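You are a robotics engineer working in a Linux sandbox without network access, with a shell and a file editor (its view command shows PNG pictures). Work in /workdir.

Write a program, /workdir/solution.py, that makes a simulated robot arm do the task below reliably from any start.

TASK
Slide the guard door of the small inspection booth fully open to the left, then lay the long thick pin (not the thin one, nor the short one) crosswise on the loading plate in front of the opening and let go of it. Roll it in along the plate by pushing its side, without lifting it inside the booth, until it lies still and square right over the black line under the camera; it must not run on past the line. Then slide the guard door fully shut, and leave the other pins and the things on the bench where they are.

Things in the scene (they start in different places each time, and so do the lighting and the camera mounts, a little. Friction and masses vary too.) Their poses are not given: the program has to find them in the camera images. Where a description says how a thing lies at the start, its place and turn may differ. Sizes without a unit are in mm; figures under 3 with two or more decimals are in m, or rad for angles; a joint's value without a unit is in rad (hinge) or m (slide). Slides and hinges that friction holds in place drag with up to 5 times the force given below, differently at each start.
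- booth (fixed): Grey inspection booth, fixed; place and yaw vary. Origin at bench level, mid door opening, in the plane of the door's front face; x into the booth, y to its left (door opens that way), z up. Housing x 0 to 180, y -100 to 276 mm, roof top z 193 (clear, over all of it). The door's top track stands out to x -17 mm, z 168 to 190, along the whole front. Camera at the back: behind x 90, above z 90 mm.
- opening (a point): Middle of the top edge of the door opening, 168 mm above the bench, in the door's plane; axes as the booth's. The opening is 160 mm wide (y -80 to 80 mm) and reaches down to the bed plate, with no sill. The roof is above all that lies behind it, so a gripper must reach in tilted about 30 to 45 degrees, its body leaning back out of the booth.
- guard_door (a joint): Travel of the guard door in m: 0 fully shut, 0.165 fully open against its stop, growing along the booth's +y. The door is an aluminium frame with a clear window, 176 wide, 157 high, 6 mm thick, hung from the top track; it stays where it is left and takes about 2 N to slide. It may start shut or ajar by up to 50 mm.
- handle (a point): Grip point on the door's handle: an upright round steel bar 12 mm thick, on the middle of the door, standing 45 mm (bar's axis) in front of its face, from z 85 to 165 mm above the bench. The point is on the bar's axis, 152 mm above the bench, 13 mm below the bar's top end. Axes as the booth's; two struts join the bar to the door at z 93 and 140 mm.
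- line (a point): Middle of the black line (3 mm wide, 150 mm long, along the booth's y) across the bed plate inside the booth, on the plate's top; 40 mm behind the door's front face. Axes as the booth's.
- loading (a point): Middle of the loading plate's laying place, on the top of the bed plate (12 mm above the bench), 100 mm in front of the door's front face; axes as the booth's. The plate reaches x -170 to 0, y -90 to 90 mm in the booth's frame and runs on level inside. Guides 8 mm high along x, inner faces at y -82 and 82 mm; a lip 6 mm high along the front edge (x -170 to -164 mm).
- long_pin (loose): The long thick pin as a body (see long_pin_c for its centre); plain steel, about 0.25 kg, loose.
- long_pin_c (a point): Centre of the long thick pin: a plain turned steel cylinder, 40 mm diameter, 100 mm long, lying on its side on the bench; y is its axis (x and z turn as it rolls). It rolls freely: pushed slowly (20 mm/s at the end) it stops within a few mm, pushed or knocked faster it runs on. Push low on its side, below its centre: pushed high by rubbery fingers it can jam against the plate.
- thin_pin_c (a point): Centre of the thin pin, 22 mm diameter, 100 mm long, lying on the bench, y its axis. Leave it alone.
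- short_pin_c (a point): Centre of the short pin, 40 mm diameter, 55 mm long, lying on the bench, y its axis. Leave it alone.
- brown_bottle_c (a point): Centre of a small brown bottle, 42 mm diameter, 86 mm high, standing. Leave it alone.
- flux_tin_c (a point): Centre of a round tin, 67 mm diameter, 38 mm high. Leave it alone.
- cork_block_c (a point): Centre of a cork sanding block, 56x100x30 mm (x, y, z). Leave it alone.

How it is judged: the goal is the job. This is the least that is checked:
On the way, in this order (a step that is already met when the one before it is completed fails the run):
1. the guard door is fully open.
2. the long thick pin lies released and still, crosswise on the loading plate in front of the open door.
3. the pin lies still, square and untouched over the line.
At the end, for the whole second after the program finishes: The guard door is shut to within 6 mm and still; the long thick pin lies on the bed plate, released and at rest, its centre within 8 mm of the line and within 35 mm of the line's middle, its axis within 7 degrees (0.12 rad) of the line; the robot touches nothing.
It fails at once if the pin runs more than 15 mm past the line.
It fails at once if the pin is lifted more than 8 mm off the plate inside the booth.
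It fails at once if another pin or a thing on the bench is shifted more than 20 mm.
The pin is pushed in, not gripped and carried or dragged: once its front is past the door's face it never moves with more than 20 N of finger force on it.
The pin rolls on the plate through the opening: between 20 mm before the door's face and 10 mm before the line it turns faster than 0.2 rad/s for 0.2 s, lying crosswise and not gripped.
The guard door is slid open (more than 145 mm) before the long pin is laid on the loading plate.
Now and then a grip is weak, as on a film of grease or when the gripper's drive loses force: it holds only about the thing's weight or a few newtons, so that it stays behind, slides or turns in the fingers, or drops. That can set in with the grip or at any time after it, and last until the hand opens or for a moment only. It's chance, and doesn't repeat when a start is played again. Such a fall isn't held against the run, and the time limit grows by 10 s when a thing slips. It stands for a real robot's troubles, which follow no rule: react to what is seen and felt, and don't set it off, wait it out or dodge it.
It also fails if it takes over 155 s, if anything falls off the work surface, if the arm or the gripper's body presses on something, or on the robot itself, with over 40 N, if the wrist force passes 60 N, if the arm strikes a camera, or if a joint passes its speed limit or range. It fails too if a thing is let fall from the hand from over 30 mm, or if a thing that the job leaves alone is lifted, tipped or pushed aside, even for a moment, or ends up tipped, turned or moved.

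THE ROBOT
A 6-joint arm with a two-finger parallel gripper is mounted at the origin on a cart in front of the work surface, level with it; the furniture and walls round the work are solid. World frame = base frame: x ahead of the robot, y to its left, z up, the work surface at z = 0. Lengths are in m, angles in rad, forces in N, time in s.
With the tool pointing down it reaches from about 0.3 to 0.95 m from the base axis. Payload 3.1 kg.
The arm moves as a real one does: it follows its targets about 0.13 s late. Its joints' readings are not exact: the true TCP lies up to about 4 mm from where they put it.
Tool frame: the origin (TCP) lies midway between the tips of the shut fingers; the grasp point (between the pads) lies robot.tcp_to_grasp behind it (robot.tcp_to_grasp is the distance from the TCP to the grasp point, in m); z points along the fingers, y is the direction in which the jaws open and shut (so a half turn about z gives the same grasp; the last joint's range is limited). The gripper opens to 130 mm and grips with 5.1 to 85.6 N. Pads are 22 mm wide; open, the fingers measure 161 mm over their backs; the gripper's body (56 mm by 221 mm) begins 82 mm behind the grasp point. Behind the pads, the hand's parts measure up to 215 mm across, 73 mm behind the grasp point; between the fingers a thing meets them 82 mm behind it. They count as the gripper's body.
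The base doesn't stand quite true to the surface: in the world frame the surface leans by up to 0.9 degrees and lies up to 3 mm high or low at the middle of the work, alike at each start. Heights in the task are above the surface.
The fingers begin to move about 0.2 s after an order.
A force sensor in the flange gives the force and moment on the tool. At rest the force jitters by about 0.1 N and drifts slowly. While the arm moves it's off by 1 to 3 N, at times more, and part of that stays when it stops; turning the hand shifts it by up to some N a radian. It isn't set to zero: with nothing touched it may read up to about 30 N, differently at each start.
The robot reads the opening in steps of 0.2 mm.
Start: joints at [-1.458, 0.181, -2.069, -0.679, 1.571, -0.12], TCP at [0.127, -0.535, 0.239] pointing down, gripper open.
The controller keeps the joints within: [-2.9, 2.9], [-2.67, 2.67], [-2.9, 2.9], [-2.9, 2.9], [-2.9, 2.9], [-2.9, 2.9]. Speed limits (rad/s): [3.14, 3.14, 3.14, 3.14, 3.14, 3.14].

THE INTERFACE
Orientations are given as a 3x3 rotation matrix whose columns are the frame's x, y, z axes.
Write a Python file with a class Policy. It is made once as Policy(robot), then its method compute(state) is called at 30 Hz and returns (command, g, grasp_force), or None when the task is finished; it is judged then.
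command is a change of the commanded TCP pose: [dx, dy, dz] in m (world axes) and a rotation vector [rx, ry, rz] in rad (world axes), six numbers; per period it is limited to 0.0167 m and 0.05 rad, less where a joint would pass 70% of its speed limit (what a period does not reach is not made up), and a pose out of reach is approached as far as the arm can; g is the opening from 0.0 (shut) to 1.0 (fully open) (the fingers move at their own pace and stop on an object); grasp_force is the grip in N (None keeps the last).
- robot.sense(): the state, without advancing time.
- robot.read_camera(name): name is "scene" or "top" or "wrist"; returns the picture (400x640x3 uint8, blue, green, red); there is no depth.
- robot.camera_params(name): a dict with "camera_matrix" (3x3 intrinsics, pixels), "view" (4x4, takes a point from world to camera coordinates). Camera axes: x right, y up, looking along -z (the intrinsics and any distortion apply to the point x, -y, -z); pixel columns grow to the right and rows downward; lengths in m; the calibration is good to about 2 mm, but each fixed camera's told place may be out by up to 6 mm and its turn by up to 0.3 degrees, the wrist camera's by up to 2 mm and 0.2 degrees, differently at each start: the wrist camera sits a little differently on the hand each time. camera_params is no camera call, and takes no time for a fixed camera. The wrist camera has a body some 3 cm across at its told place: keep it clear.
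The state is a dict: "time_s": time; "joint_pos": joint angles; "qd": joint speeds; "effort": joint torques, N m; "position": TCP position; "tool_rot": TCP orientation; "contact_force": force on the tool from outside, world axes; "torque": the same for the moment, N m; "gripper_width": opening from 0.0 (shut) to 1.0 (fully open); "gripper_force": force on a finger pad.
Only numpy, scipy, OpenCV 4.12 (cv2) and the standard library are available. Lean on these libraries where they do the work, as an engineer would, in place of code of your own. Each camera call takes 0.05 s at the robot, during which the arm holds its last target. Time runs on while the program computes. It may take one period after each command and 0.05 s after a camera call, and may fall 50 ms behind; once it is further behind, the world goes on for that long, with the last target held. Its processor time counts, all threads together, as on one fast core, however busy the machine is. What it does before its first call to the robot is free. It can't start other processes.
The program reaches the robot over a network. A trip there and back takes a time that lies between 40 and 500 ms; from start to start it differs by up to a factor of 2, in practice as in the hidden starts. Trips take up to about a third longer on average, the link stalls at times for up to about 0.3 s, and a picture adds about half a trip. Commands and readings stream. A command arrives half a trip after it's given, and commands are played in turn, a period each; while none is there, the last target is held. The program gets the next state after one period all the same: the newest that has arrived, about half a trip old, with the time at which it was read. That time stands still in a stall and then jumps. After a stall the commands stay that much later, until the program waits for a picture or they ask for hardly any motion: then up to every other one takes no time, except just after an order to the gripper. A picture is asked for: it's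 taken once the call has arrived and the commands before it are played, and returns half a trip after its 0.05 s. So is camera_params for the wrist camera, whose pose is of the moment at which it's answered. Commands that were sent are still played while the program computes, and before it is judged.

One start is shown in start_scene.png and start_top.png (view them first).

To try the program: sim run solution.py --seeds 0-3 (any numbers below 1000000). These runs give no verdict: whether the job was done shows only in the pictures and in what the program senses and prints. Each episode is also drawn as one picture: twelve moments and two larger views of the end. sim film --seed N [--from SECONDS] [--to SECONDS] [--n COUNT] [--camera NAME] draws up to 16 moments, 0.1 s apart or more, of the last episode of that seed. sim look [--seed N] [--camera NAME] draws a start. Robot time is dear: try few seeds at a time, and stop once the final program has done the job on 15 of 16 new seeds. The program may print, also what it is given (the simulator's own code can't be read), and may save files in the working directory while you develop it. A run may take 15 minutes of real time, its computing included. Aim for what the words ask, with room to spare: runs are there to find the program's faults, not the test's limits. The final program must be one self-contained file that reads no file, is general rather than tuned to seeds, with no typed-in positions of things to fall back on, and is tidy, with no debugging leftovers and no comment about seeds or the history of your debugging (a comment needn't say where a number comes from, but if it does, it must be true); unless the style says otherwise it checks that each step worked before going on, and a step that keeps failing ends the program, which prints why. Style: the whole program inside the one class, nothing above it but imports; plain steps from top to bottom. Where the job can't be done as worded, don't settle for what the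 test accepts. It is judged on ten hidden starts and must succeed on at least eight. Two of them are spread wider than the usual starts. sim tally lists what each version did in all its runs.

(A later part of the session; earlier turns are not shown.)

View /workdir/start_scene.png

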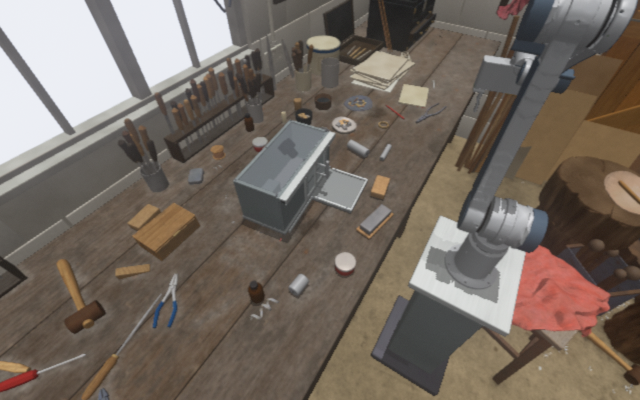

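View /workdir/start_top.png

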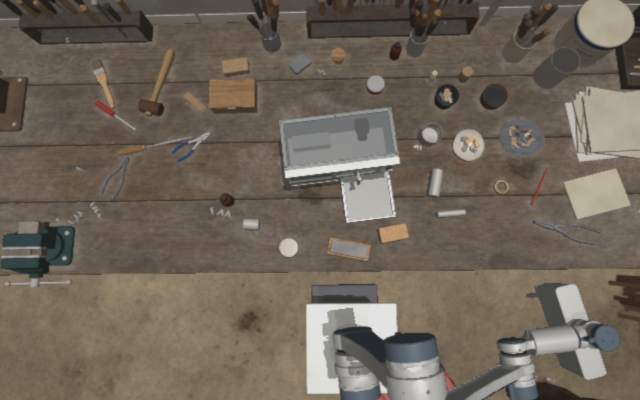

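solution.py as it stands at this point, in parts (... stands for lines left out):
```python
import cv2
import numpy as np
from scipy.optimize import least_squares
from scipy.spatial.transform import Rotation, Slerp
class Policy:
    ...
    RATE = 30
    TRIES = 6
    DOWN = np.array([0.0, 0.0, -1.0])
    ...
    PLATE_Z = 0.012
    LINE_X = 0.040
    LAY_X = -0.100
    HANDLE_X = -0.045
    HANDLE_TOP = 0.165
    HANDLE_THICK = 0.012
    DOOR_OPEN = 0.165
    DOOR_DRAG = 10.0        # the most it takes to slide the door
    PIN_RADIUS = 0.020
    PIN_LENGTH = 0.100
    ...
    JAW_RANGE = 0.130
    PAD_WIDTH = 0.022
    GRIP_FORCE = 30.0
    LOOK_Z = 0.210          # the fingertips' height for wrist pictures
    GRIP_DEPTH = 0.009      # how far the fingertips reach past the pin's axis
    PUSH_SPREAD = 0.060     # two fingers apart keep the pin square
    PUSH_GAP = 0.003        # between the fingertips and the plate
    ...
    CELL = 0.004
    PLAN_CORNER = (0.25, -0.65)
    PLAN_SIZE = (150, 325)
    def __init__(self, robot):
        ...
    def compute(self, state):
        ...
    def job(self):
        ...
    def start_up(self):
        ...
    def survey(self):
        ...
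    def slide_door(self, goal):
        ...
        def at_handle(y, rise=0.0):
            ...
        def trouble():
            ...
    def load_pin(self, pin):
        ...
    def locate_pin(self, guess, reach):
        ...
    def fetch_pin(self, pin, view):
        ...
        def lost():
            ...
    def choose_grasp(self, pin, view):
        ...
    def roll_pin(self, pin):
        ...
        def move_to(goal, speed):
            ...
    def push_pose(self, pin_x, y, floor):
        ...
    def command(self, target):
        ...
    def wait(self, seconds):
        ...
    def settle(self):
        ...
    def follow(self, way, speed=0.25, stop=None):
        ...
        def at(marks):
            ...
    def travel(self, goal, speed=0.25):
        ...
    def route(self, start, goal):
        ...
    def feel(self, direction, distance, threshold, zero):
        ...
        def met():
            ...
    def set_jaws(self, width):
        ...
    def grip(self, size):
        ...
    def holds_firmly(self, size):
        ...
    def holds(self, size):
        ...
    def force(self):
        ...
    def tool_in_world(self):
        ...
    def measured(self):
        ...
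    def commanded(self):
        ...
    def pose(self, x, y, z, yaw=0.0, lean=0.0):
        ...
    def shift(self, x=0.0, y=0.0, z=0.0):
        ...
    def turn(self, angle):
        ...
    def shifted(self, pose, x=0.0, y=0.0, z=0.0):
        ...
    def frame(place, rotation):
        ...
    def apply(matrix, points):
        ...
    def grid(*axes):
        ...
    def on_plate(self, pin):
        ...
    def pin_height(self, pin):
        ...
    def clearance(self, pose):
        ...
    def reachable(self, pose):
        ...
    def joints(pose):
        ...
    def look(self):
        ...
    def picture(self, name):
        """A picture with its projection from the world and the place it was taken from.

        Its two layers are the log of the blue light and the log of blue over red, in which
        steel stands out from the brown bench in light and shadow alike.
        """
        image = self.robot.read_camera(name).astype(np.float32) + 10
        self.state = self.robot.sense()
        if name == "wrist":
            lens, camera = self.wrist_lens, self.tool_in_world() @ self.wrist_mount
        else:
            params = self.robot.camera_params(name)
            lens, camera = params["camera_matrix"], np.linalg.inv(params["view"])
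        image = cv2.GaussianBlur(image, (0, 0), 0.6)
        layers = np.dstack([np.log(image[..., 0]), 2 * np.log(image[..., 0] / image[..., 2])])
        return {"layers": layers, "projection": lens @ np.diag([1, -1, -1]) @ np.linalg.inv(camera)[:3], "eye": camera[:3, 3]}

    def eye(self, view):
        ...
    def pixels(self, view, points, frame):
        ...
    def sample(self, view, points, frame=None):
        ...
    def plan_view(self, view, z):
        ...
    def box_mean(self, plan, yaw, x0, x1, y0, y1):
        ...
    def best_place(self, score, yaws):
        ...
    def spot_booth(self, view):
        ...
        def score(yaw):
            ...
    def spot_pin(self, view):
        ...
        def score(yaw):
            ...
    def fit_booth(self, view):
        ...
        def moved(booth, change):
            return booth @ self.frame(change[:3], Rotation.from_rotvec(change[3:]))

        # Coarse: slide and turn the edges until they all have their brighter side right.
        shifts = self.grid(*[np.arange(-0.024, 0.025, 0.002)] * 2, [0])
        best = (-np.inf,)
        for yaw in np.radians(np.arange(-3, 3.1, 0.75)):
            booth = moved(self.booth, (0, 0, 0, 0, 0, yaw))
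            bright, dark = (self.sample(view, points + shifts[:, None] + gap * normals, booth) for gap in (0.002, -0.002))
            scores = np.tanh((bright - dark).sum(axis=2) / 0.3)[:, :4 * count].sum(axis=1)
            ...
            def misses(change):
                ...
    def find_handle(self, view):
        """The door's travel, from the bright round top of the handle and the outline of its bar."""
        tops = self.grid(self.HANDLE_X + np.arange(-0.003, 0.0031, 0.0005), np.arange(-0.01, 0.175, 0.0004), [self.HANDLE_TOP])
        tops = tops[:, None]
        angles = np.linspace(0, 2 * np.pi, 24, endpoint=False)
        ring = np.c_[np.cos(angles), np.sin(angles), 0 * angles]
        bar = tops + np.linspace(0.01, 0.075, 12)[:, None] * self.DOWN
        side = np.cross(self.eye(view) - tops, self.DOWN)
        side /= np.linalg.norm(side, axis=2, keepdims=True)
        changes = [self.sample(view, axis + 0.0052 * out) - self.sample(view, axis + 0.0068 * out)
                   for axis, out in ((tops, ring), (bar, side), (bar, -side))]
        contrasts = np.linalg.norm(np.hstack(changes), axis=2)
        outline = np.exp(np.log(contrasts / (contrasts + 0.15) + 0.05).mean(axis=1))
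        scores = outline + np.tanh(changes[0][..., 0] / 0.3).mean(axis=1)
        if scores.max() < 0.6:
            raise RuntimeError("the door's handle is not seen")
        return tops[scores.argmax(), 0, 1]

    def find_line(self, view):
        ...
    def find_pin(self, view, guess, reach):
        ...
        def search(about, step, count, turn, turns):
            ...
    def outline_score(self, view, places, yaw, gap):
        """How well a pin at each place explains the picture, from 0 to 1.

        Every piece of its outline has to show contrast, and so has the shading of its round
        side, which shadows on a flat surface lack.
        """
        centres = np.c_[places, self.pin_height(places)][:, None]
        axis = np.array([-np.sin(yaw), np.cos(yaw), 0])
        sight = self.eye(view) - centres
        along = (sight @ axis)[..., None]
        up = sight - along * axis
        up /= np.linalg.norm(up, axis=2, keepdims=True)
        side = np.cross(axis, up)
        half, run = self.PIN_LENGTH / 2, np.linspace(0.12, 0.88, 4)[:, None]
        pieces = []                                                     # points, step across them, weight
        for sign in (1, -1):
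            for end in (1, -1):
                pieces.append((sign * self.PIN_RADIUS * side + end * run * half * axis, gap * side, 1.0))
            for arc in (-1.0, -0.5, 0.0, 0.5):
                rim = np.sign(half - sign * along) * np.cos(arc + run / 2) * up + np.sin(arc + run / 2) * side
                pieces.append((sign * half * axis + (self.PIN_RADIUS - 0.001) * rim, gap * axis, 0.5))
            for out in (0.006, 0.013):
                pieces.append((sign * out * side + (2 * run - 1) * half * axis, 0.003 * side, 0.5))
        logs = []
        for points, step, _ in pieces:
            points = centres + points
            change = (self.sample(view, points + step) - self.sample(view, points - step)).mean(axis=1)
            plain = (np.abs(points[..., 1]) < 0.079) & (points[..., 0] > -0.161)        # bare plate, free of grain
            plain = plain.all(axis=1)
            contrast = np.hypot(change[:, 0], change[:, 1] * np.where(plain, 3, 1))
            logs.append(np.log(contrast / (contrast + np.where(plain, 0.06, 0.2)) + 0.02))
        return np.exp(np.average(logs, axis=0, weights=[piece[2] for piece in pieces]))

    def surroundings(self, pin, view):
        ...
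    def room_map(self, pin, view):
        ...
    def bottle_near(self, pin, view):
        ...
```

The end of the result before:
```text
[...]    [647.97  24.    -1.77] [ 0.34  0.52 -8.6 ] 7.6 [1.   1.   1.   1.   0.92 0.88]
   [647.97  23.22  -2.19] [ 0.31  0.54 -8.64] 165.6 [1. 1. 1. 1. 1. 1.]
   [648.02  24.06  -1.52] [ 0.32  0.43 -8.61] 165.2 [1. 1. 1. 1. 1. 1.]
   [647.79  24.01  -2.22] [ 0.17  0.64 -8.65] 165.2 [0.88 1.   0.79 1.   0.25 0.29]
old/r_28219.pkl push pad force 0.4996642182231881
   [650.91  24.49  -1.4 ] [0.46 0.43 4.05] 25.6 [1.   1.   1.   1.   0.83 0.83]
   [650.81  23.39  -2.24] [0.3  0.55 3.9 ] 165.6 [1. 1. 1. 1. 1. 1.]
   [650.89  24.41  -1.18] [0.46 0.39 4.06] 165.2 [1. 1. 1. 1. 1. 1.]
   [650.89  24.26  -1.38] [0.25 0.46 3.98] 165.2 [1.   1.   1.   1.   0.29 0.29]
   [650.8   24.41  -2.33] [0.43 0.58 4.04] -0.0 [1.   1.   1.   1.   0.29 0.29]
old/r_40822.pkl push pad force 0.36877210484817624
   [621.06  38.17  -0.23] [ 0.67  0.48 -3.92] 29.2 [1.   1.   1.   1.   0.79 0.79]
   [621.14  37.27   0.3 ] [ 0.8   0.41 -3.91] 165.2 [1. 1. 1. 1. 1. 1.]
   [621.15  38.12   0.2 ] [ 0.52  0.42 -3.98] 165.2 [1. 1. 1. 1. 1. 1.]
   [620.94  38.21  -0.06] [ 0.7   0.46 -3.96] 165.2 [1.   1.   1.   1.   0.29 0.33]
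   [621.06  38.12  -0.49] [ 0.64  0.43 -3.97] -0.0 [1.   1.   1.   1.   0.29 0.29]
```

```bash
cd /workdir; sed -n 1,420p solution.py; awk 'length>120' solution.py | wc -l
```

```text
import cv2
import numpy as np
from scipy.optimize import least_squares
from scipy.spatial.transform import Rotation, Slerp


class Policy:
    """Opens the booth, lays the long pin on the plate, rolls it to the line and shuts the booth.

    The steps are generators that yield one command per period; job() lists them in order.
    Poses are 4x4 matrices in the booth's frame, and self.booth takes that frame to the world.
    A pin's place is (x, y, yaw), with its axis along y at yaw 0. Units are m, rad, N and s.
    """

    RATE = 30
    TRIES = 6
    DOWN = np.array([0.0, 0.0, -1.0])

    # Booth and pin.
    PLATE_Z = 0.012
    LINE_X = 0.040
    LAY_X = -0.100
    HANDLE_X = -0.045
    HANDLE_TOP = 0.165
    HANDLE_THICK = 0.012
    DOOR_OPEN = 0.165
    DOOR_DRAG = 10.0        # the most it takes to slide the door
    PIN_RADIUS = 0.020
    PIN_LENGTH = 0.100

    # Hand.
    JAW_RANGE = 0.130
    PAD_WIDTH = 0.022
    GRIP_FORCE = 30.0
    LOOK_Z = 0.210          # the fingertips' height for wrist pictures
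    GRIP_DEPTH = 0.009      # how far the fingertips reach past the pin's axis
    PUSH_SPREAD = 0.060     # two fingers apart keep the pin square
    PUSH_GAP = 0.003        # between the fingertips and the plate

    # Plan views of the bench in front of the robot.
    CELL = 0.004
    PLAN_CORNER = (0.25, -0.65)
    PLAN_SIZE = (150, 325)

    def __init__(self, robot):
        self.robot = robot
        self.booth = np.eye(4)
        self.door = 0.0
        self.opening = 1.0
        self.steps = self.job()

    def compute(self, state):
        self.state = state
        try:
            return next(self.steps, None)
        except RuntimeError as why:
            print("Stopped:", why)
            return None

    # ---------------------------------------------------------------- the job

    def job(self):
        self.start_up()
        view = self.picture("top")
        self.booth = self.spot_booth(view)
        pin = self.spot_pin(view)
        yield from self.slide_door(self.DOOR_OPEN)
        pin = yield from self.load_pin(pin)
        yield from self.roll_pin(pin)
        yield from self.slide_door(0.0)
        print("Done: the pin lies over the line and the door is shut.")

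    def start_up(self):
        """Notes the start pose, the wrist camera's mount and the delay of the link."""
        self.home = self.target = self.tool_in_world()
        lens = self.robot.camera_params("wrist")
        trip = self.robot.sense()["time_s"] - self.state["time_s"]
        self.lag = 1.2 * trip + 0.15
        self.wrist_lens = lens["camera_matrix"]
        self.wrist_mount = np.linalg.inv(lens["view"] @ self.home)
        body = self.grid(np.linspace(-0.028, 0.028, 3), np.linspace(-0.111, 0.111, 15), np.linspace(-0.17, -0.085, 6))
        flange = self.grid(np.linspace(-0.045, 0.045, 5), np.linspace(-0.045, 0.045, 5), [-0.2, -0.17])
        camera = self.wrist_mount[:3, 3] + self.grid(*[[-0.016, 0, 0.016]] * 3)
        fingers = self.grid([-0.011, 0.011], np.linspace(-0.08, 0.08, 11), np.linspace(-0.07, 0, 5))
        self.hand_points = np.vstack([body, flange, camera, fingers])

    def survey(self):
        """Looks at the booth's front from above the plate and updates its pose and the door's travel."""
        self.opening = 1.0
        yield from self.travel(self.pose(-0.15, 0.02, self.LOOK_Z, lean=0.26))
        for _ in range(self.TRIES):
            view = yield from self.look()
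            booth = self.fit_booth(view)
            if booth is not None:
                self.booth = booth
                self.door = self.find_handle(view)
                return view
        raise RuntimeError("the wrist camera does not recognise the booth")

    def slide_door(self, goal):
        """Slides the door by its handle until it meets its stop, and checks that it stayed there."""
        def at_handle(y, rise=0.0):
            return self.pose(self.HANDLE_X, y, self.HANDLE_TOP - 0.021 + rise)

        def trouble():
            return not self.holds(self.HANDLE_THICK) or np.linalg.norm(self.force() - zero) > 35

        along = np.array([0.0, 1.0 if goal > 0 else -1.0, 0.0])
        yield from self.survey()
        for _ in range(self.TRIES):
            self.opening = 0.05 / self.JAW_RANGE
            yield from self.follow([at_handle(self.door, 0.045)])
            yield from self.follow([at_handle(self.door)], speed=0.08)
            yield from self.settle()
            zero = self.force()
            if (yield from self.grip(self.HANDLE_THICK)):
                if (yield from self.follow([at_handle(goal)], speed=0.07, stop=trouble)):
                    drag = (zero - self.force()) @ along if abs(goal - self.door) > 0.06 else self.DOOR_DRAG
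                    yield from self.feel(along, 0.016, drag + 4, zero)
                yield from self.settle()
            yield from self.set_jaws(0.05)
            yield from self.follow([self.shifted(self.commanded(), z=0.05)])
            yield from self.survey()
            if abs(self.door - goal) < 0.003:
                return
            print(f"The door stands at {self.door * 1000:.0f} mm: sliding it again.")
        raise RuntimeError("the door does not reach its stop")

    def load_pin(self, pin):
        """Brings the long pin to the laying place, again if it slips, and returns where it lies."""
        pin, view = yield from self.locate_pin(pin, 0.03)
        for _ in range(self.TRIES):
            pin, laid = yield from self.fetch_pin(pin, view)
            pin, view = yield from self.locate_pin(pin, 0.03 if laid else 0.11)
            if -0.01 < pin[0] - self.LAY_X < 0.03 and abs(pin[1]) < 0.015 and abs(pin[2]) < 0.05:
                return pin
        raise RuntimeError("the pin cannot be laid on the loading plate")

    def locate_pin(self, guess, reach):
        """Finds the pin from above within reach of the guess, or else anew with the top camera."""
        for _ in range(self.TRIES):
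            if self.on_plate(guess):
                view = yield from self.survey()
            else:
                self.opening = 1.0
                yield from self.travel(self.pose(*guess[:2], self.LOOK_Z, guess[2]) @ self.shift(x=-0.04))
                view = yield from self.look()
            pin = self.find_pin(view, guess, reach)
            if pin is None:
                yield from self.travel(np.linalg.solve(self.booth, self.home), speed=0.35)
                yield from self.settle()
                pin = self.spot_pin(self.picture("top"))
            elif np.linalg.norm(pin[:2] - guess[:2]) < 0.04:
                return pin, view
            guess, reach = pin, 0.03
        raise RuntimeError("the long pin is not where it was seen")

    def fetch_pin(self, pin, view):
        """Grips, carries and lays the pin. Returns where the hand last had it and whether it was laid."""
        last_held, laid = pin, False

        def lost():
            nonlocal last_held
            if self.state["gripper_width"] * self.JAW_RANGE < 0.7 * size:
                return True
            last_held = np.r_[self.measured()[:2, 3], pin[2]]
            return False

        grasp, size, lay = self.choose_grasp(pin, view)
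        self.opening = (size + 0.022) / self.JAW_RANGE
        yield from self.travel(grasp @ self.shift(z=-0.085))
        yield from self.follow([grasp], speed=0.09)
        if (yield from self.grip(size)):
            yield from self.follow([self.shifted(grasp, z=0.005)], speed=0.03)
            yield from self.settle()
        if self.holds_firmly(size):
            lift = 0.105 if self.bottle_near(pin, view) else 0.055
            way = self.route(self.shifted(grasp, z=lift), self.shifted(lay, z=0.04)) + [self.shifted(lay, z=0.028)]
            yield from self.follow(way, speed=0.12, stop=lost)
            yield from self.settle()
            # The pin may have slid down in the fingers, so the whole way down goes by feel.
            laid = not lost() and (yield from self.feel(self.DOWN, 0.036, 4.0, self.force())) is not None
        if not laid:
            print("The grip on the pin failed: looking for the pin again.")
        yield from self.wait(0.2)
        yield from self.set_jaws(size + 0.014)
        yield from self.follow([self.commanded() @ self.shift(z=-0.08)], speed=0.15)
        return last_held, laid

    def choose_grasp(self, pin, view):
        """Picks the grip with the most room round the fingers, by the pin's flat ends if it can.

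        Returns the grasp pose, the width gripped and the pose in which that grip lays the pin.
        """
        room = self.room_map(pin, view)
        deeper = self.shift(z=self.GRIP_DEPTH)
        centre = (*pin[:2], self.pin_height(pin))
        laid = (self.LAY_X, 0.0, self.PLATE_Z + self.PIN_RADIUS)
        options = []
        for quarter in range(-2, 3):
            yaw = pin[2] + quarter * np.pi / 2
            by_ends = quarter % 2 == 0
            size = self.PIN_LENGTH if by_ends else 2 * self.PIN_RADIUS
            lay = self.pose(*laid) if by_ends else self.pose(*laid, lean=0.35) @ self.turn(-np.sign(yaw) * np.pi / 2)
            across = size / 2 + np.linspace(0.008, 0.027, 4)
            prints = self.grid([-0.011, 0, 0.011], np.r_[across, -across], [0])
            for lean in (0.0, 0.3, -0.3, 0.55) if by_ends else (0.0,):
                grasp = self.pose(*centre, yaw, lean) @ deeper
                if abs(yaw) < 2.2 and self.clearance(grasp) > 0.012 and self.reachable(grasp):
                    merit = min(room(self.apply(grasp, prints)), 0.015) + 0.004 * by_ends - 0.01 * abs(lean) - 0.001 * abs(yaw)
                    options.append((merit, grasp, size, lay @ deeper))
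        if not options:
            raise RuntimeError("the pin lies where the hand cannot grip it")
        return max(options, key=lambda option: option[0])[1:]

    def roll_pin(self, pin):
        """Rolls the pin in with the fingertips, stopping short of the line to measure what is left."""
        at, y = pin[0] - 0.008, pin[1]
        self.opening = self.PUSH_SPREAD / self.JAW_RANGE
        start = self.push_pose(at, y, self.PLATE_Z)
        yield from self.travel(self.shifted(start, z=0.055))
        yield from self.follow([self.shifted(start, z=0.004)], speed=0.06)
        yield from self.settle()
        touch = yield from self.feel(self.DOWN, 0.014, 3.0, self.force())
        if touch is None:
            raise RuntimeError("the fingertips do not find the plate")
        floor = self.PLATE_Z + touch[2, 3] - start[2, 3] + self.PUSH_GAP
        yield from self.follow([self.push_pose(at, y, floor)])
        yield from self.settle()
        zero = self.force()

        def move_to(goal, speed):
            nonlocal at
            way = [self.push_pose(x, y, floor) for x in np.linspace(at, goal, 12)]
            if not (yield from self.follow(way, speed, stop=lambda: np.linalg.norm(self.force() - zero) > 15)):
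                yield from self.follow([self.shifted(self.measured(), x=-0.01, z=0.003)])
                raise RuntimeError("the pin or the hand jams on the way in")
            at = goal

        yield from move_to(pin[0] + 0.005, 0.010)
        yield from move_to(self.LINE_X - 0.030, 0.020)
        yield from move_to(self.LINE_X - 0.010, 0.010)
        for _ in range(self.TRIES):
            pushed = at
            yield from move_to(pushed - 0.015, 0.040)
            view = yield from self.look()
            pin = self.find_pin(view, np.array([pushed, y, 0.0]), 0.02)
            if pin is None:
                raise RuntimeError("the pin is not seen in front of the fingers")
            left = self.find_line(view) - pin[0]
            if left < 0.0025:
                break
            yield from move_to(pushed - 0.003, 0.020)
            yield from move_to(min(pushed + left, self.LINE_X + 0.008), 0.006)

        yield from move_to(-0.08, 0.080)
        yield from self.follow([self.shifted(self.commanded(), z=0.05)])
        if abs(left) > 0.008 or abs(pin[1]) > 0.035 or abs(pin[2]) > 0.12:
            raise RuntimeError("the pin does not lie square over the line")

    def push_pose(self, pin_x, y, floor):
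        """The hand's pose that touches a pin at pin_x below its axis, just clear of the plate.

        The hand leans no more than the door's track demands, as more lean raises the contact
        on the pin and brings the arm's wrist down to the bench.
        """
        lean = np.interp(pin_x, [-0.11, -0.035, 0.032], [0.28, 0.38, 0.64])
        corner_z = self.PUSH_GAP + self.PAD_WIDTH * np.sin(lean)
        below = min(lean, np.arcsin(1 - corner_z / self.PIN_RADIUS))
        contact_z = self.PIN_RADIUS * (1 - np.sin(below))
        corner_x = pin_x - self.PIN_RADIUS * np.cos(below) + (contact_z - corner_z) * np.tan(lean)
        return self.pose(corner_x, y, floor + corner_z, lean=lean) @ self.shift(x=-self.PAD_WIDTH / 2)

    # ---------------------------------------------------------------- moving and feeling

    def command(self, target):
        """One period's command towards a world pose."""
        turn = Rotation.from_matrix(target[:3, :3] @ self.target[:3, :3].T).as_rotvec()
        change = np.r_[target[:3, 3] - self.target[:3, 3], turn]
        self.target = target
        return change, self.opening, self.GRIP_FORCE

    def wait(self, seconds):
        for _ in range(round(seconds * self.RATE)):
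            yield self.command(self.target)

    def settle(self):
        """Waits until the readings show the arm at rest after the last command."""
        yield from self.wait(self.lag + 0.1)
        for _ in range(self.RATE):
            if np.abs(self.state["qd"]).max() < 0.015:
                return
            yield self.command(self.target)

    def follow(self, way, speed=0.25, stop=None):
        """Moves smoothly through the poses. Returns False if stop() ended the move early."""
        poses = np.array([self.target] + [self.booth @ pose for pose in way])
        turns = Slerp(np.arange(len(poses)), Rotation.from_matrix(poses[:, :3, :3]))

        def at(marks):
            out = np.tile(np.eye(4), (len(marks), 1, 1))
            out[:, :3, :3] = turns(np.clip(marks, 0, len(way))).as_matrix()
            out[:, :3, 3] = np.array([np.interp(marks, np.arange(len(poses)), c) for c in poses[:, :3, 3].T]).T
            return out

        marks = np.linspace(0, len(way), len(way) * (1 + 12 // len(way)) + 1)
        samples = at(marks)
        lengths = np.linalg.norm(np.diff(samples[:, :3, 3], axis=0), axis=1)
        swings = np.abs(np.diff([self.joints(sample) for sample in samples], axis=0)).max(axis=1)
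        times = np.r_[0, np.cumsum(np.maximum(lengths / speed, swings / 1.1) + 1e-6)]
        clock = np.linspace(0, times[-1], int(times[-1] * self.RATE) + 2)
        ease = np.hanning(17)
        clock = np.convolve(np.pad(clock, len(ease) - 2, "edge"), ease / ease.sum(), "valid")
        for target in at(np.interp(clock, times, marks)):
            if stop and stop():
                return False
            yield self.command(target)
        return True

    def travel(self, goal, speed=0.25):
        yield from self.follow(self.route(self.commanded(), goal), speed)

    def route(self, start, goal):
        """A straight way between two poses, drawn back wherever the hand would come near the booth."""
        shares = np.linspace(0, 1, 12)
        turns = Slerp([0, 1], Rotation.from_matrix([start[:3, :3], goal[:3, :3]]))(shares).as_matrix()
        margin = min(0.02, self.clearance(start), self.clearance(goal))
        way = [start]
        for share, turn in zip(shares[1:], turns[1:]):
            pose = start + share * (goal - start)
            pose[:3, :3] = turn
            while self.clearance(pose) < margin - 0.001:
                pose = self.shifted(pose, x=-0.003)
            way.append(pose)
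        return way

    def feel(self, direction, distance, threshold, zero):
        """Creeps until something pushes back, then eases off to where it did. Returns that pose, or None.

        The speed suits the link's delay, so that the command overshoots by only 2 or 3 mm.
        """
        def met():
            return (zero - self.force()) @ direction > threshold

        start = self.commanded()
        speed = min(0.008, 0.002 / self.lag)
        if (yield from self.follow([self.shifted(start, *(distance * direction))], speed, stop=met)):
            yield from self.settle()
        if not met():
            return None
        touch = self.measured()
        yield from self.follow([self.shifted(start, *((touch - start)[:3, 3] @ direction * direction))])
        return touch

    def set_jaws(self, width):
        """Orders an opening and waits until the fingers have stopped."""
        self.opening = width / self.JAW_RANGE
        yield from self.wait(self.lag + 0.2)
        for _ in range(10):
            before = self.state
            yield from self.wait(0.15)
            fresh = self.state["time_s"] > before["time_s"] + 0.05
            if fresh and abs(self.state["gripper_width"] - before["gripper_width"]) < 0.003:
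                return

    def grip(self, size):
        yield from self.wait(0.1)
        yield from self.set_jaws(0.0)
        return self.holds_firmly(size)

    def holds_firmly(self, size):
        return self.holds(size) and self.state["gripper_force"] > 0.6 * self.GRIP_FORCE

    def holds(self, size):
        return abs(self.state["gripper_width"] * self.JAW_RANGE - size) < 0.004

    def force(self):
        return self.state["contact_force"] @ self.booth[:3, :3]

    # ---------------------------------------------------------------- geometry

    def tool_in_world(self):
        pose = np.eye(4)
        pose[:3, :3], pose[:3, 3] = self.state["tool_rot"], self.state["position"]
        return pose

    def measured(self):
        return np.linalg.solve(self.booth, self.tool_in_world())

    def commanded(self):
        return np.linalg.solve(self.booth, self.target)

    def pose(self, x, y, z, yaw=0.0, lean=0.0):
        """The hand pointing down, its camera side towards yaw and its body leaning the other way."""
        return self.frame((x, y, z), Rotation.from_euler("ZYX", [yaw, -lean, np.pi]))

    def shift(self, x=0.0, y=0.0, z=0.0):
        return self.frame((x, y, z), Rotation.identity())

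    def turn(self, angle):
        return self.frame((0, 0, 0), Rotation.from_euler("z", angle))

    def shifted(self, pose, x=0.0, y=0.0, z=0.0):
        return self.shift(x, y, z) @ pose

    @staticmethod
    def frame(place, rotation):
        pose = np.eye(4)
        pose[:3, :3], pose[:3, 3] = rotation.as_matrix(), place
        return pose

    @staticmethod
    def apply(matrix, points):
        return points @ matrix[:3, :3].T + matrix[:3, 3]

    @staticmethod
    def grid(*axes):
        return np.stack(np.meshgrid(*axes, indexing="ij"), -1).reshape(-1, len(axes))

    def on_plate(self, pin):
4
```

```bash
cd /workdir; python3 - <<'E'
s=open('solution.py').read()
def rep(a,b):
    global s
    assert a in s,a; s=s.replace(a,b)
rep("self.lag = 1.2 * trip + 0.15","self.lag = float(np.clip(1.2 * trip + 0.15, 0.3, 0.7))")
rep("self.shifted(lay, z=0.028)","self.shifted(lay, z=0.031)")
rep("self.DOWN, 0.036,","self.DOWN, 0.039,")
rep("""            yield from self.follow([self.shifted(grasp, z=0.005)], speed=0.03)
""","""            yield from self.follow([self.shifted(grasp, z=0.005)], speed=0.03)      # a trial lift
""")
rep("""            lay = self.pose(*laid) if by_ends else self.pose(*laid, lean=0.35) @ self.turn(-np.sign(yaw) * np.pi / 2)
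""","""            # Gripped by its sides, the pin is laid with the hand leaning clear of the door's track.
            lay = self.pose(*laid) if by_ends else self.pose(*laid, lean=0.35) @ self.turn(-np.sign(yaw) * np.pi / 2)
""")
rep("""                    merit = min(room(self.apply(grasp, prints)), 0.015) + 0.004 * by_ends - 0.01 * abs(lean) - 0.001 * abs(yaw)
                    options.append((merit, grasp, size, lay @ deeper))""","""                    liking = 0.004 * by_ends - 0.01 * abs(lean) - 0.001 * abs(yaw)
                    options.append((min(room(self.apply(grasp, prints)), 0.015) + liking, grasp, size, lay @ deeper))""")
rep("""        return {"layers": layers, "projection": lens @ np.diag([1, -1, -1]) @ np.linalg.inv(camera)[:3], "eye": camera[:3, 3]}""",
"""        projection = lens @ np.diag([1, -1, -1]) @ np.linalg.inv(camera)[:3]
        return {"layers": layers, "projection": projection, "eye": camera[:3, 3]}""")
rep("""        tops = self.grid(self.HANDLE_X + np.arange(-0.003, 0.0031, 0.0005), np.arange(-0.01, 0.175, 0.0004), [self.HANDLE_TOP])
        tops = tops[:, None]""","""        xs, ys = self.HANDLE_X + np.arange(-0.003, 0.0031, 0.0005), np.arange(-0.01, 0.175, 0.0004)
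        tops = self.grid(xs, ys, [self.HANDLE_TOP])[:, None]""")
rep("""            bright, dark = (self.sample(view, points + shifts[:, None] + gap * normals, booth) for gap in (0.002, -0.002))""",
"""            bright, dark = (self.sample(view, points + shifts[:, None] + gap * normals, booth)
                            for gap in (0.002, -0.002))""")
rep("""            plain = (np.abs(points[..., 1]) < 0.079) & (points[..., 0] > -0.161)        # bare plate, free of grain
            plain = plain.all(axis=1)
""","""            # The bare plate has no grain, so faint contrasts and tints count for more there.
            plain = ((np.abs(points[..., 1]) < 0.079) & (points[..., 0] > -0.161)).all(axis=1)
""")
open('solution.py','w').write(s)
E
awk 'length>120' solution.py; sim run solution.py --seeds 200-203
```

```text
seed 200: ran (94.94 s, 2.49 s of it while the program computed)
  peaks (forces smoothed over 0.04 s; joint_speed as a share of its limit): {'wrist_N': 29.37, 'joint_speed': 0.33}
  printed:
    Done: the pin lies over the line and the door is shut.
seed 201: ran (91.94 s, 2.53 s of it while the program computed)
  peaks (forces smoothed over 0.04 s; joint_speed as a share of its limit): {'wrist_N': 23.95, 'joint_speed': 0.35}
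  printed:
    Done: the pin lies over the line and the door is shut.
seed 202: ran (96.87 s, 2.51 s of it while the program computed)
  peaks (forces smoothed over 0.04 s; joint_speed as a share of its limit): {'wrist_N': 30.98, 'joint_speed': 0.34}
  printed:
    Done: the pin lies over the line and the door is shut.
seed 203: ran (98.08 s, 2.54 s of it while the program computed)
  peaks (forces smoothed over 0.04 s; joint_speed as a share of its limit): {'wrist_N': 32.13, 'joint_speed': 0.35}
  printed:
    Done: the pin lies over the line and the door is shut.
seed 200 drawn, picture: /workdir/pics/film_18_200.png
seed 201 drawn, picture: /workdir/pics/film_18_201.png
seed 202 drawn, picture: /workdir/pics/film_18_202.png
seed 203 drawn, picture: /workdir/pics/film_18_203.png
4 run
```

```bash
cd /workdir; cat > ends.py <<'E'
import sys,glob,cv2,numpy as np,subprocess
rows=[]
for s in sys.argv[1:]:
    f=cv2.imread(sorted(glob.glob(f'pics/film_*_{s}.png'))[-1])
    st=cv2.imread(subprocess.check_output(['sim','look','--seed',s,'--camera','top'],text=True).split()[-1])
    st=cv2.resize(st,(720,450),interpolation=cv2.INTER_CUBIC)[:,60:660]
    w=cv2.resize(f[725:875,220:420],(400,300),interpolation=cv2.INTER_CUBIC);e=f[675:,600:]
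    c=lambda a:cv2.resize(a[110:330,130:510],(518,300),interpolation=cv2.INTER_CUBIC)
    rows.append(np.hstack([w,c(e),c(cv2.absdiff(e,st))*2]))
cv2.imwrite('m.png',np.vstack(rows))
E
python3 ends.py 200 201 202 203; sim film --seed 202 --from 56 --to 76 --n 12
```

View /workdir/m.png

```text
picture: /workdir/pics/part_0_202.png
```

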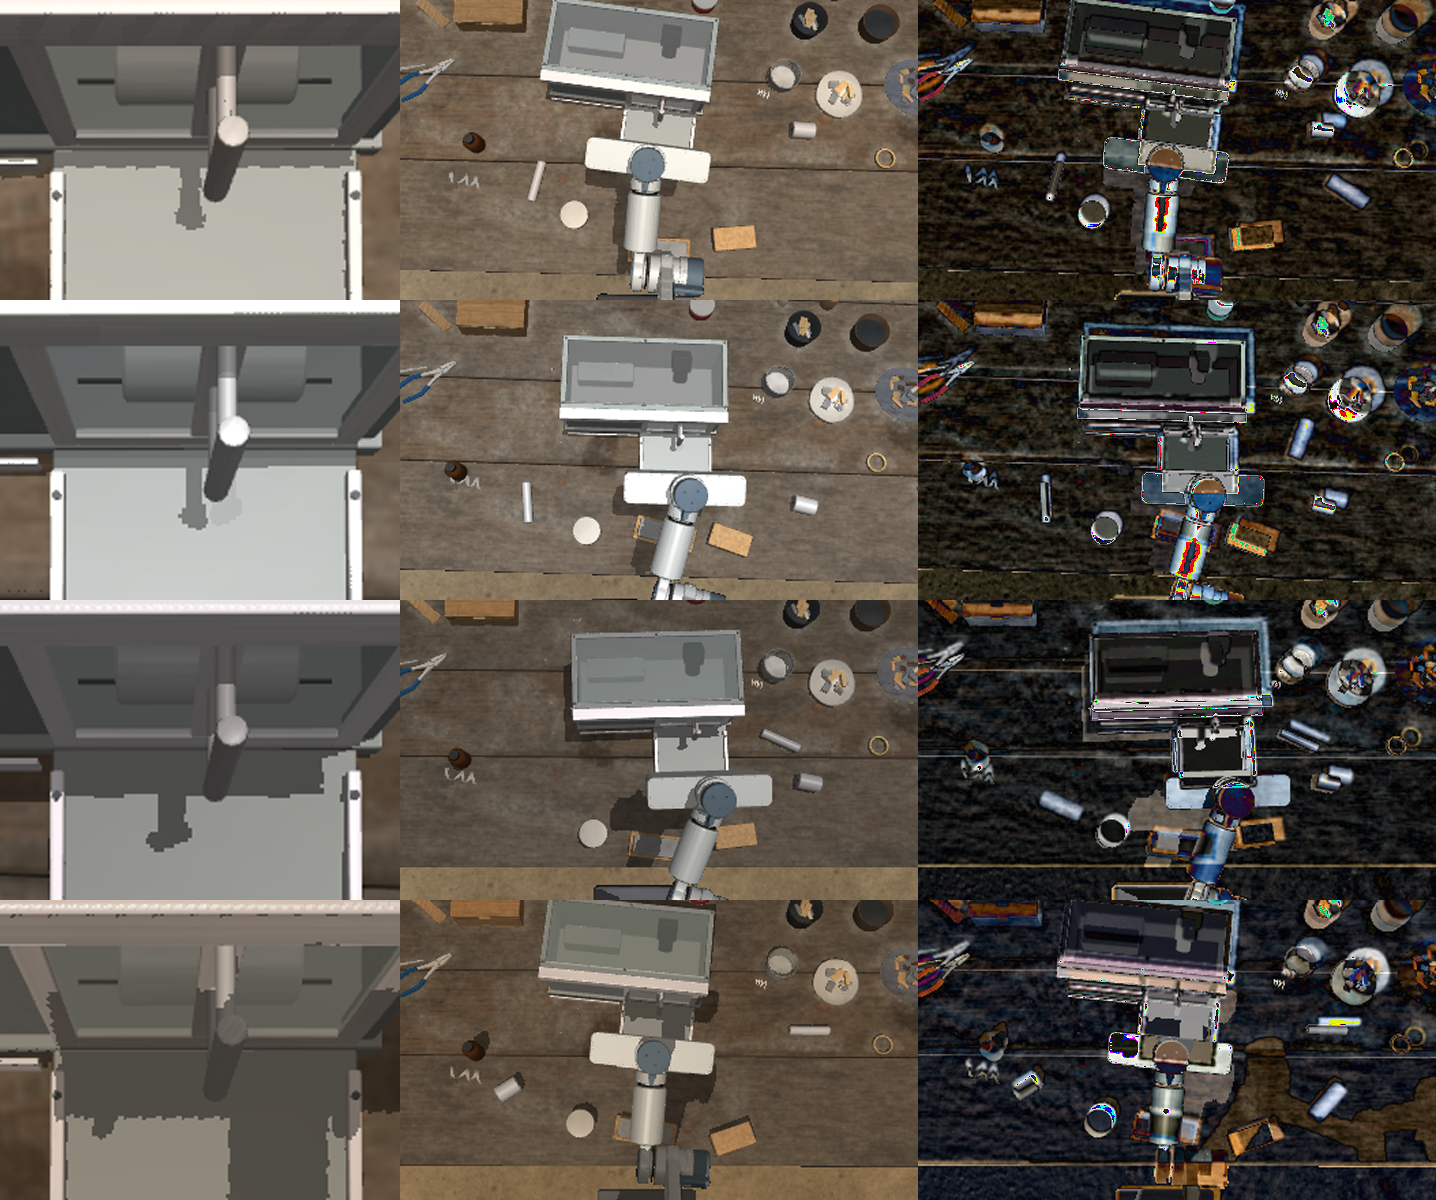

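```bash
cd /workdir; sim film --seed 200 --n 2 --camera top; python3 -c "
import cv2,glob
for f in glob.glob('pics/part*'):print(f,cv2.imread(f).shape)"
```

View /workdir/pics/part_0_202.png

```text
picture: /workdir/pics/part_1_200.png
pics/part_0_202.png (675, 1200, 3)
pics/part_1_200.png (450, 1200, 3)
```

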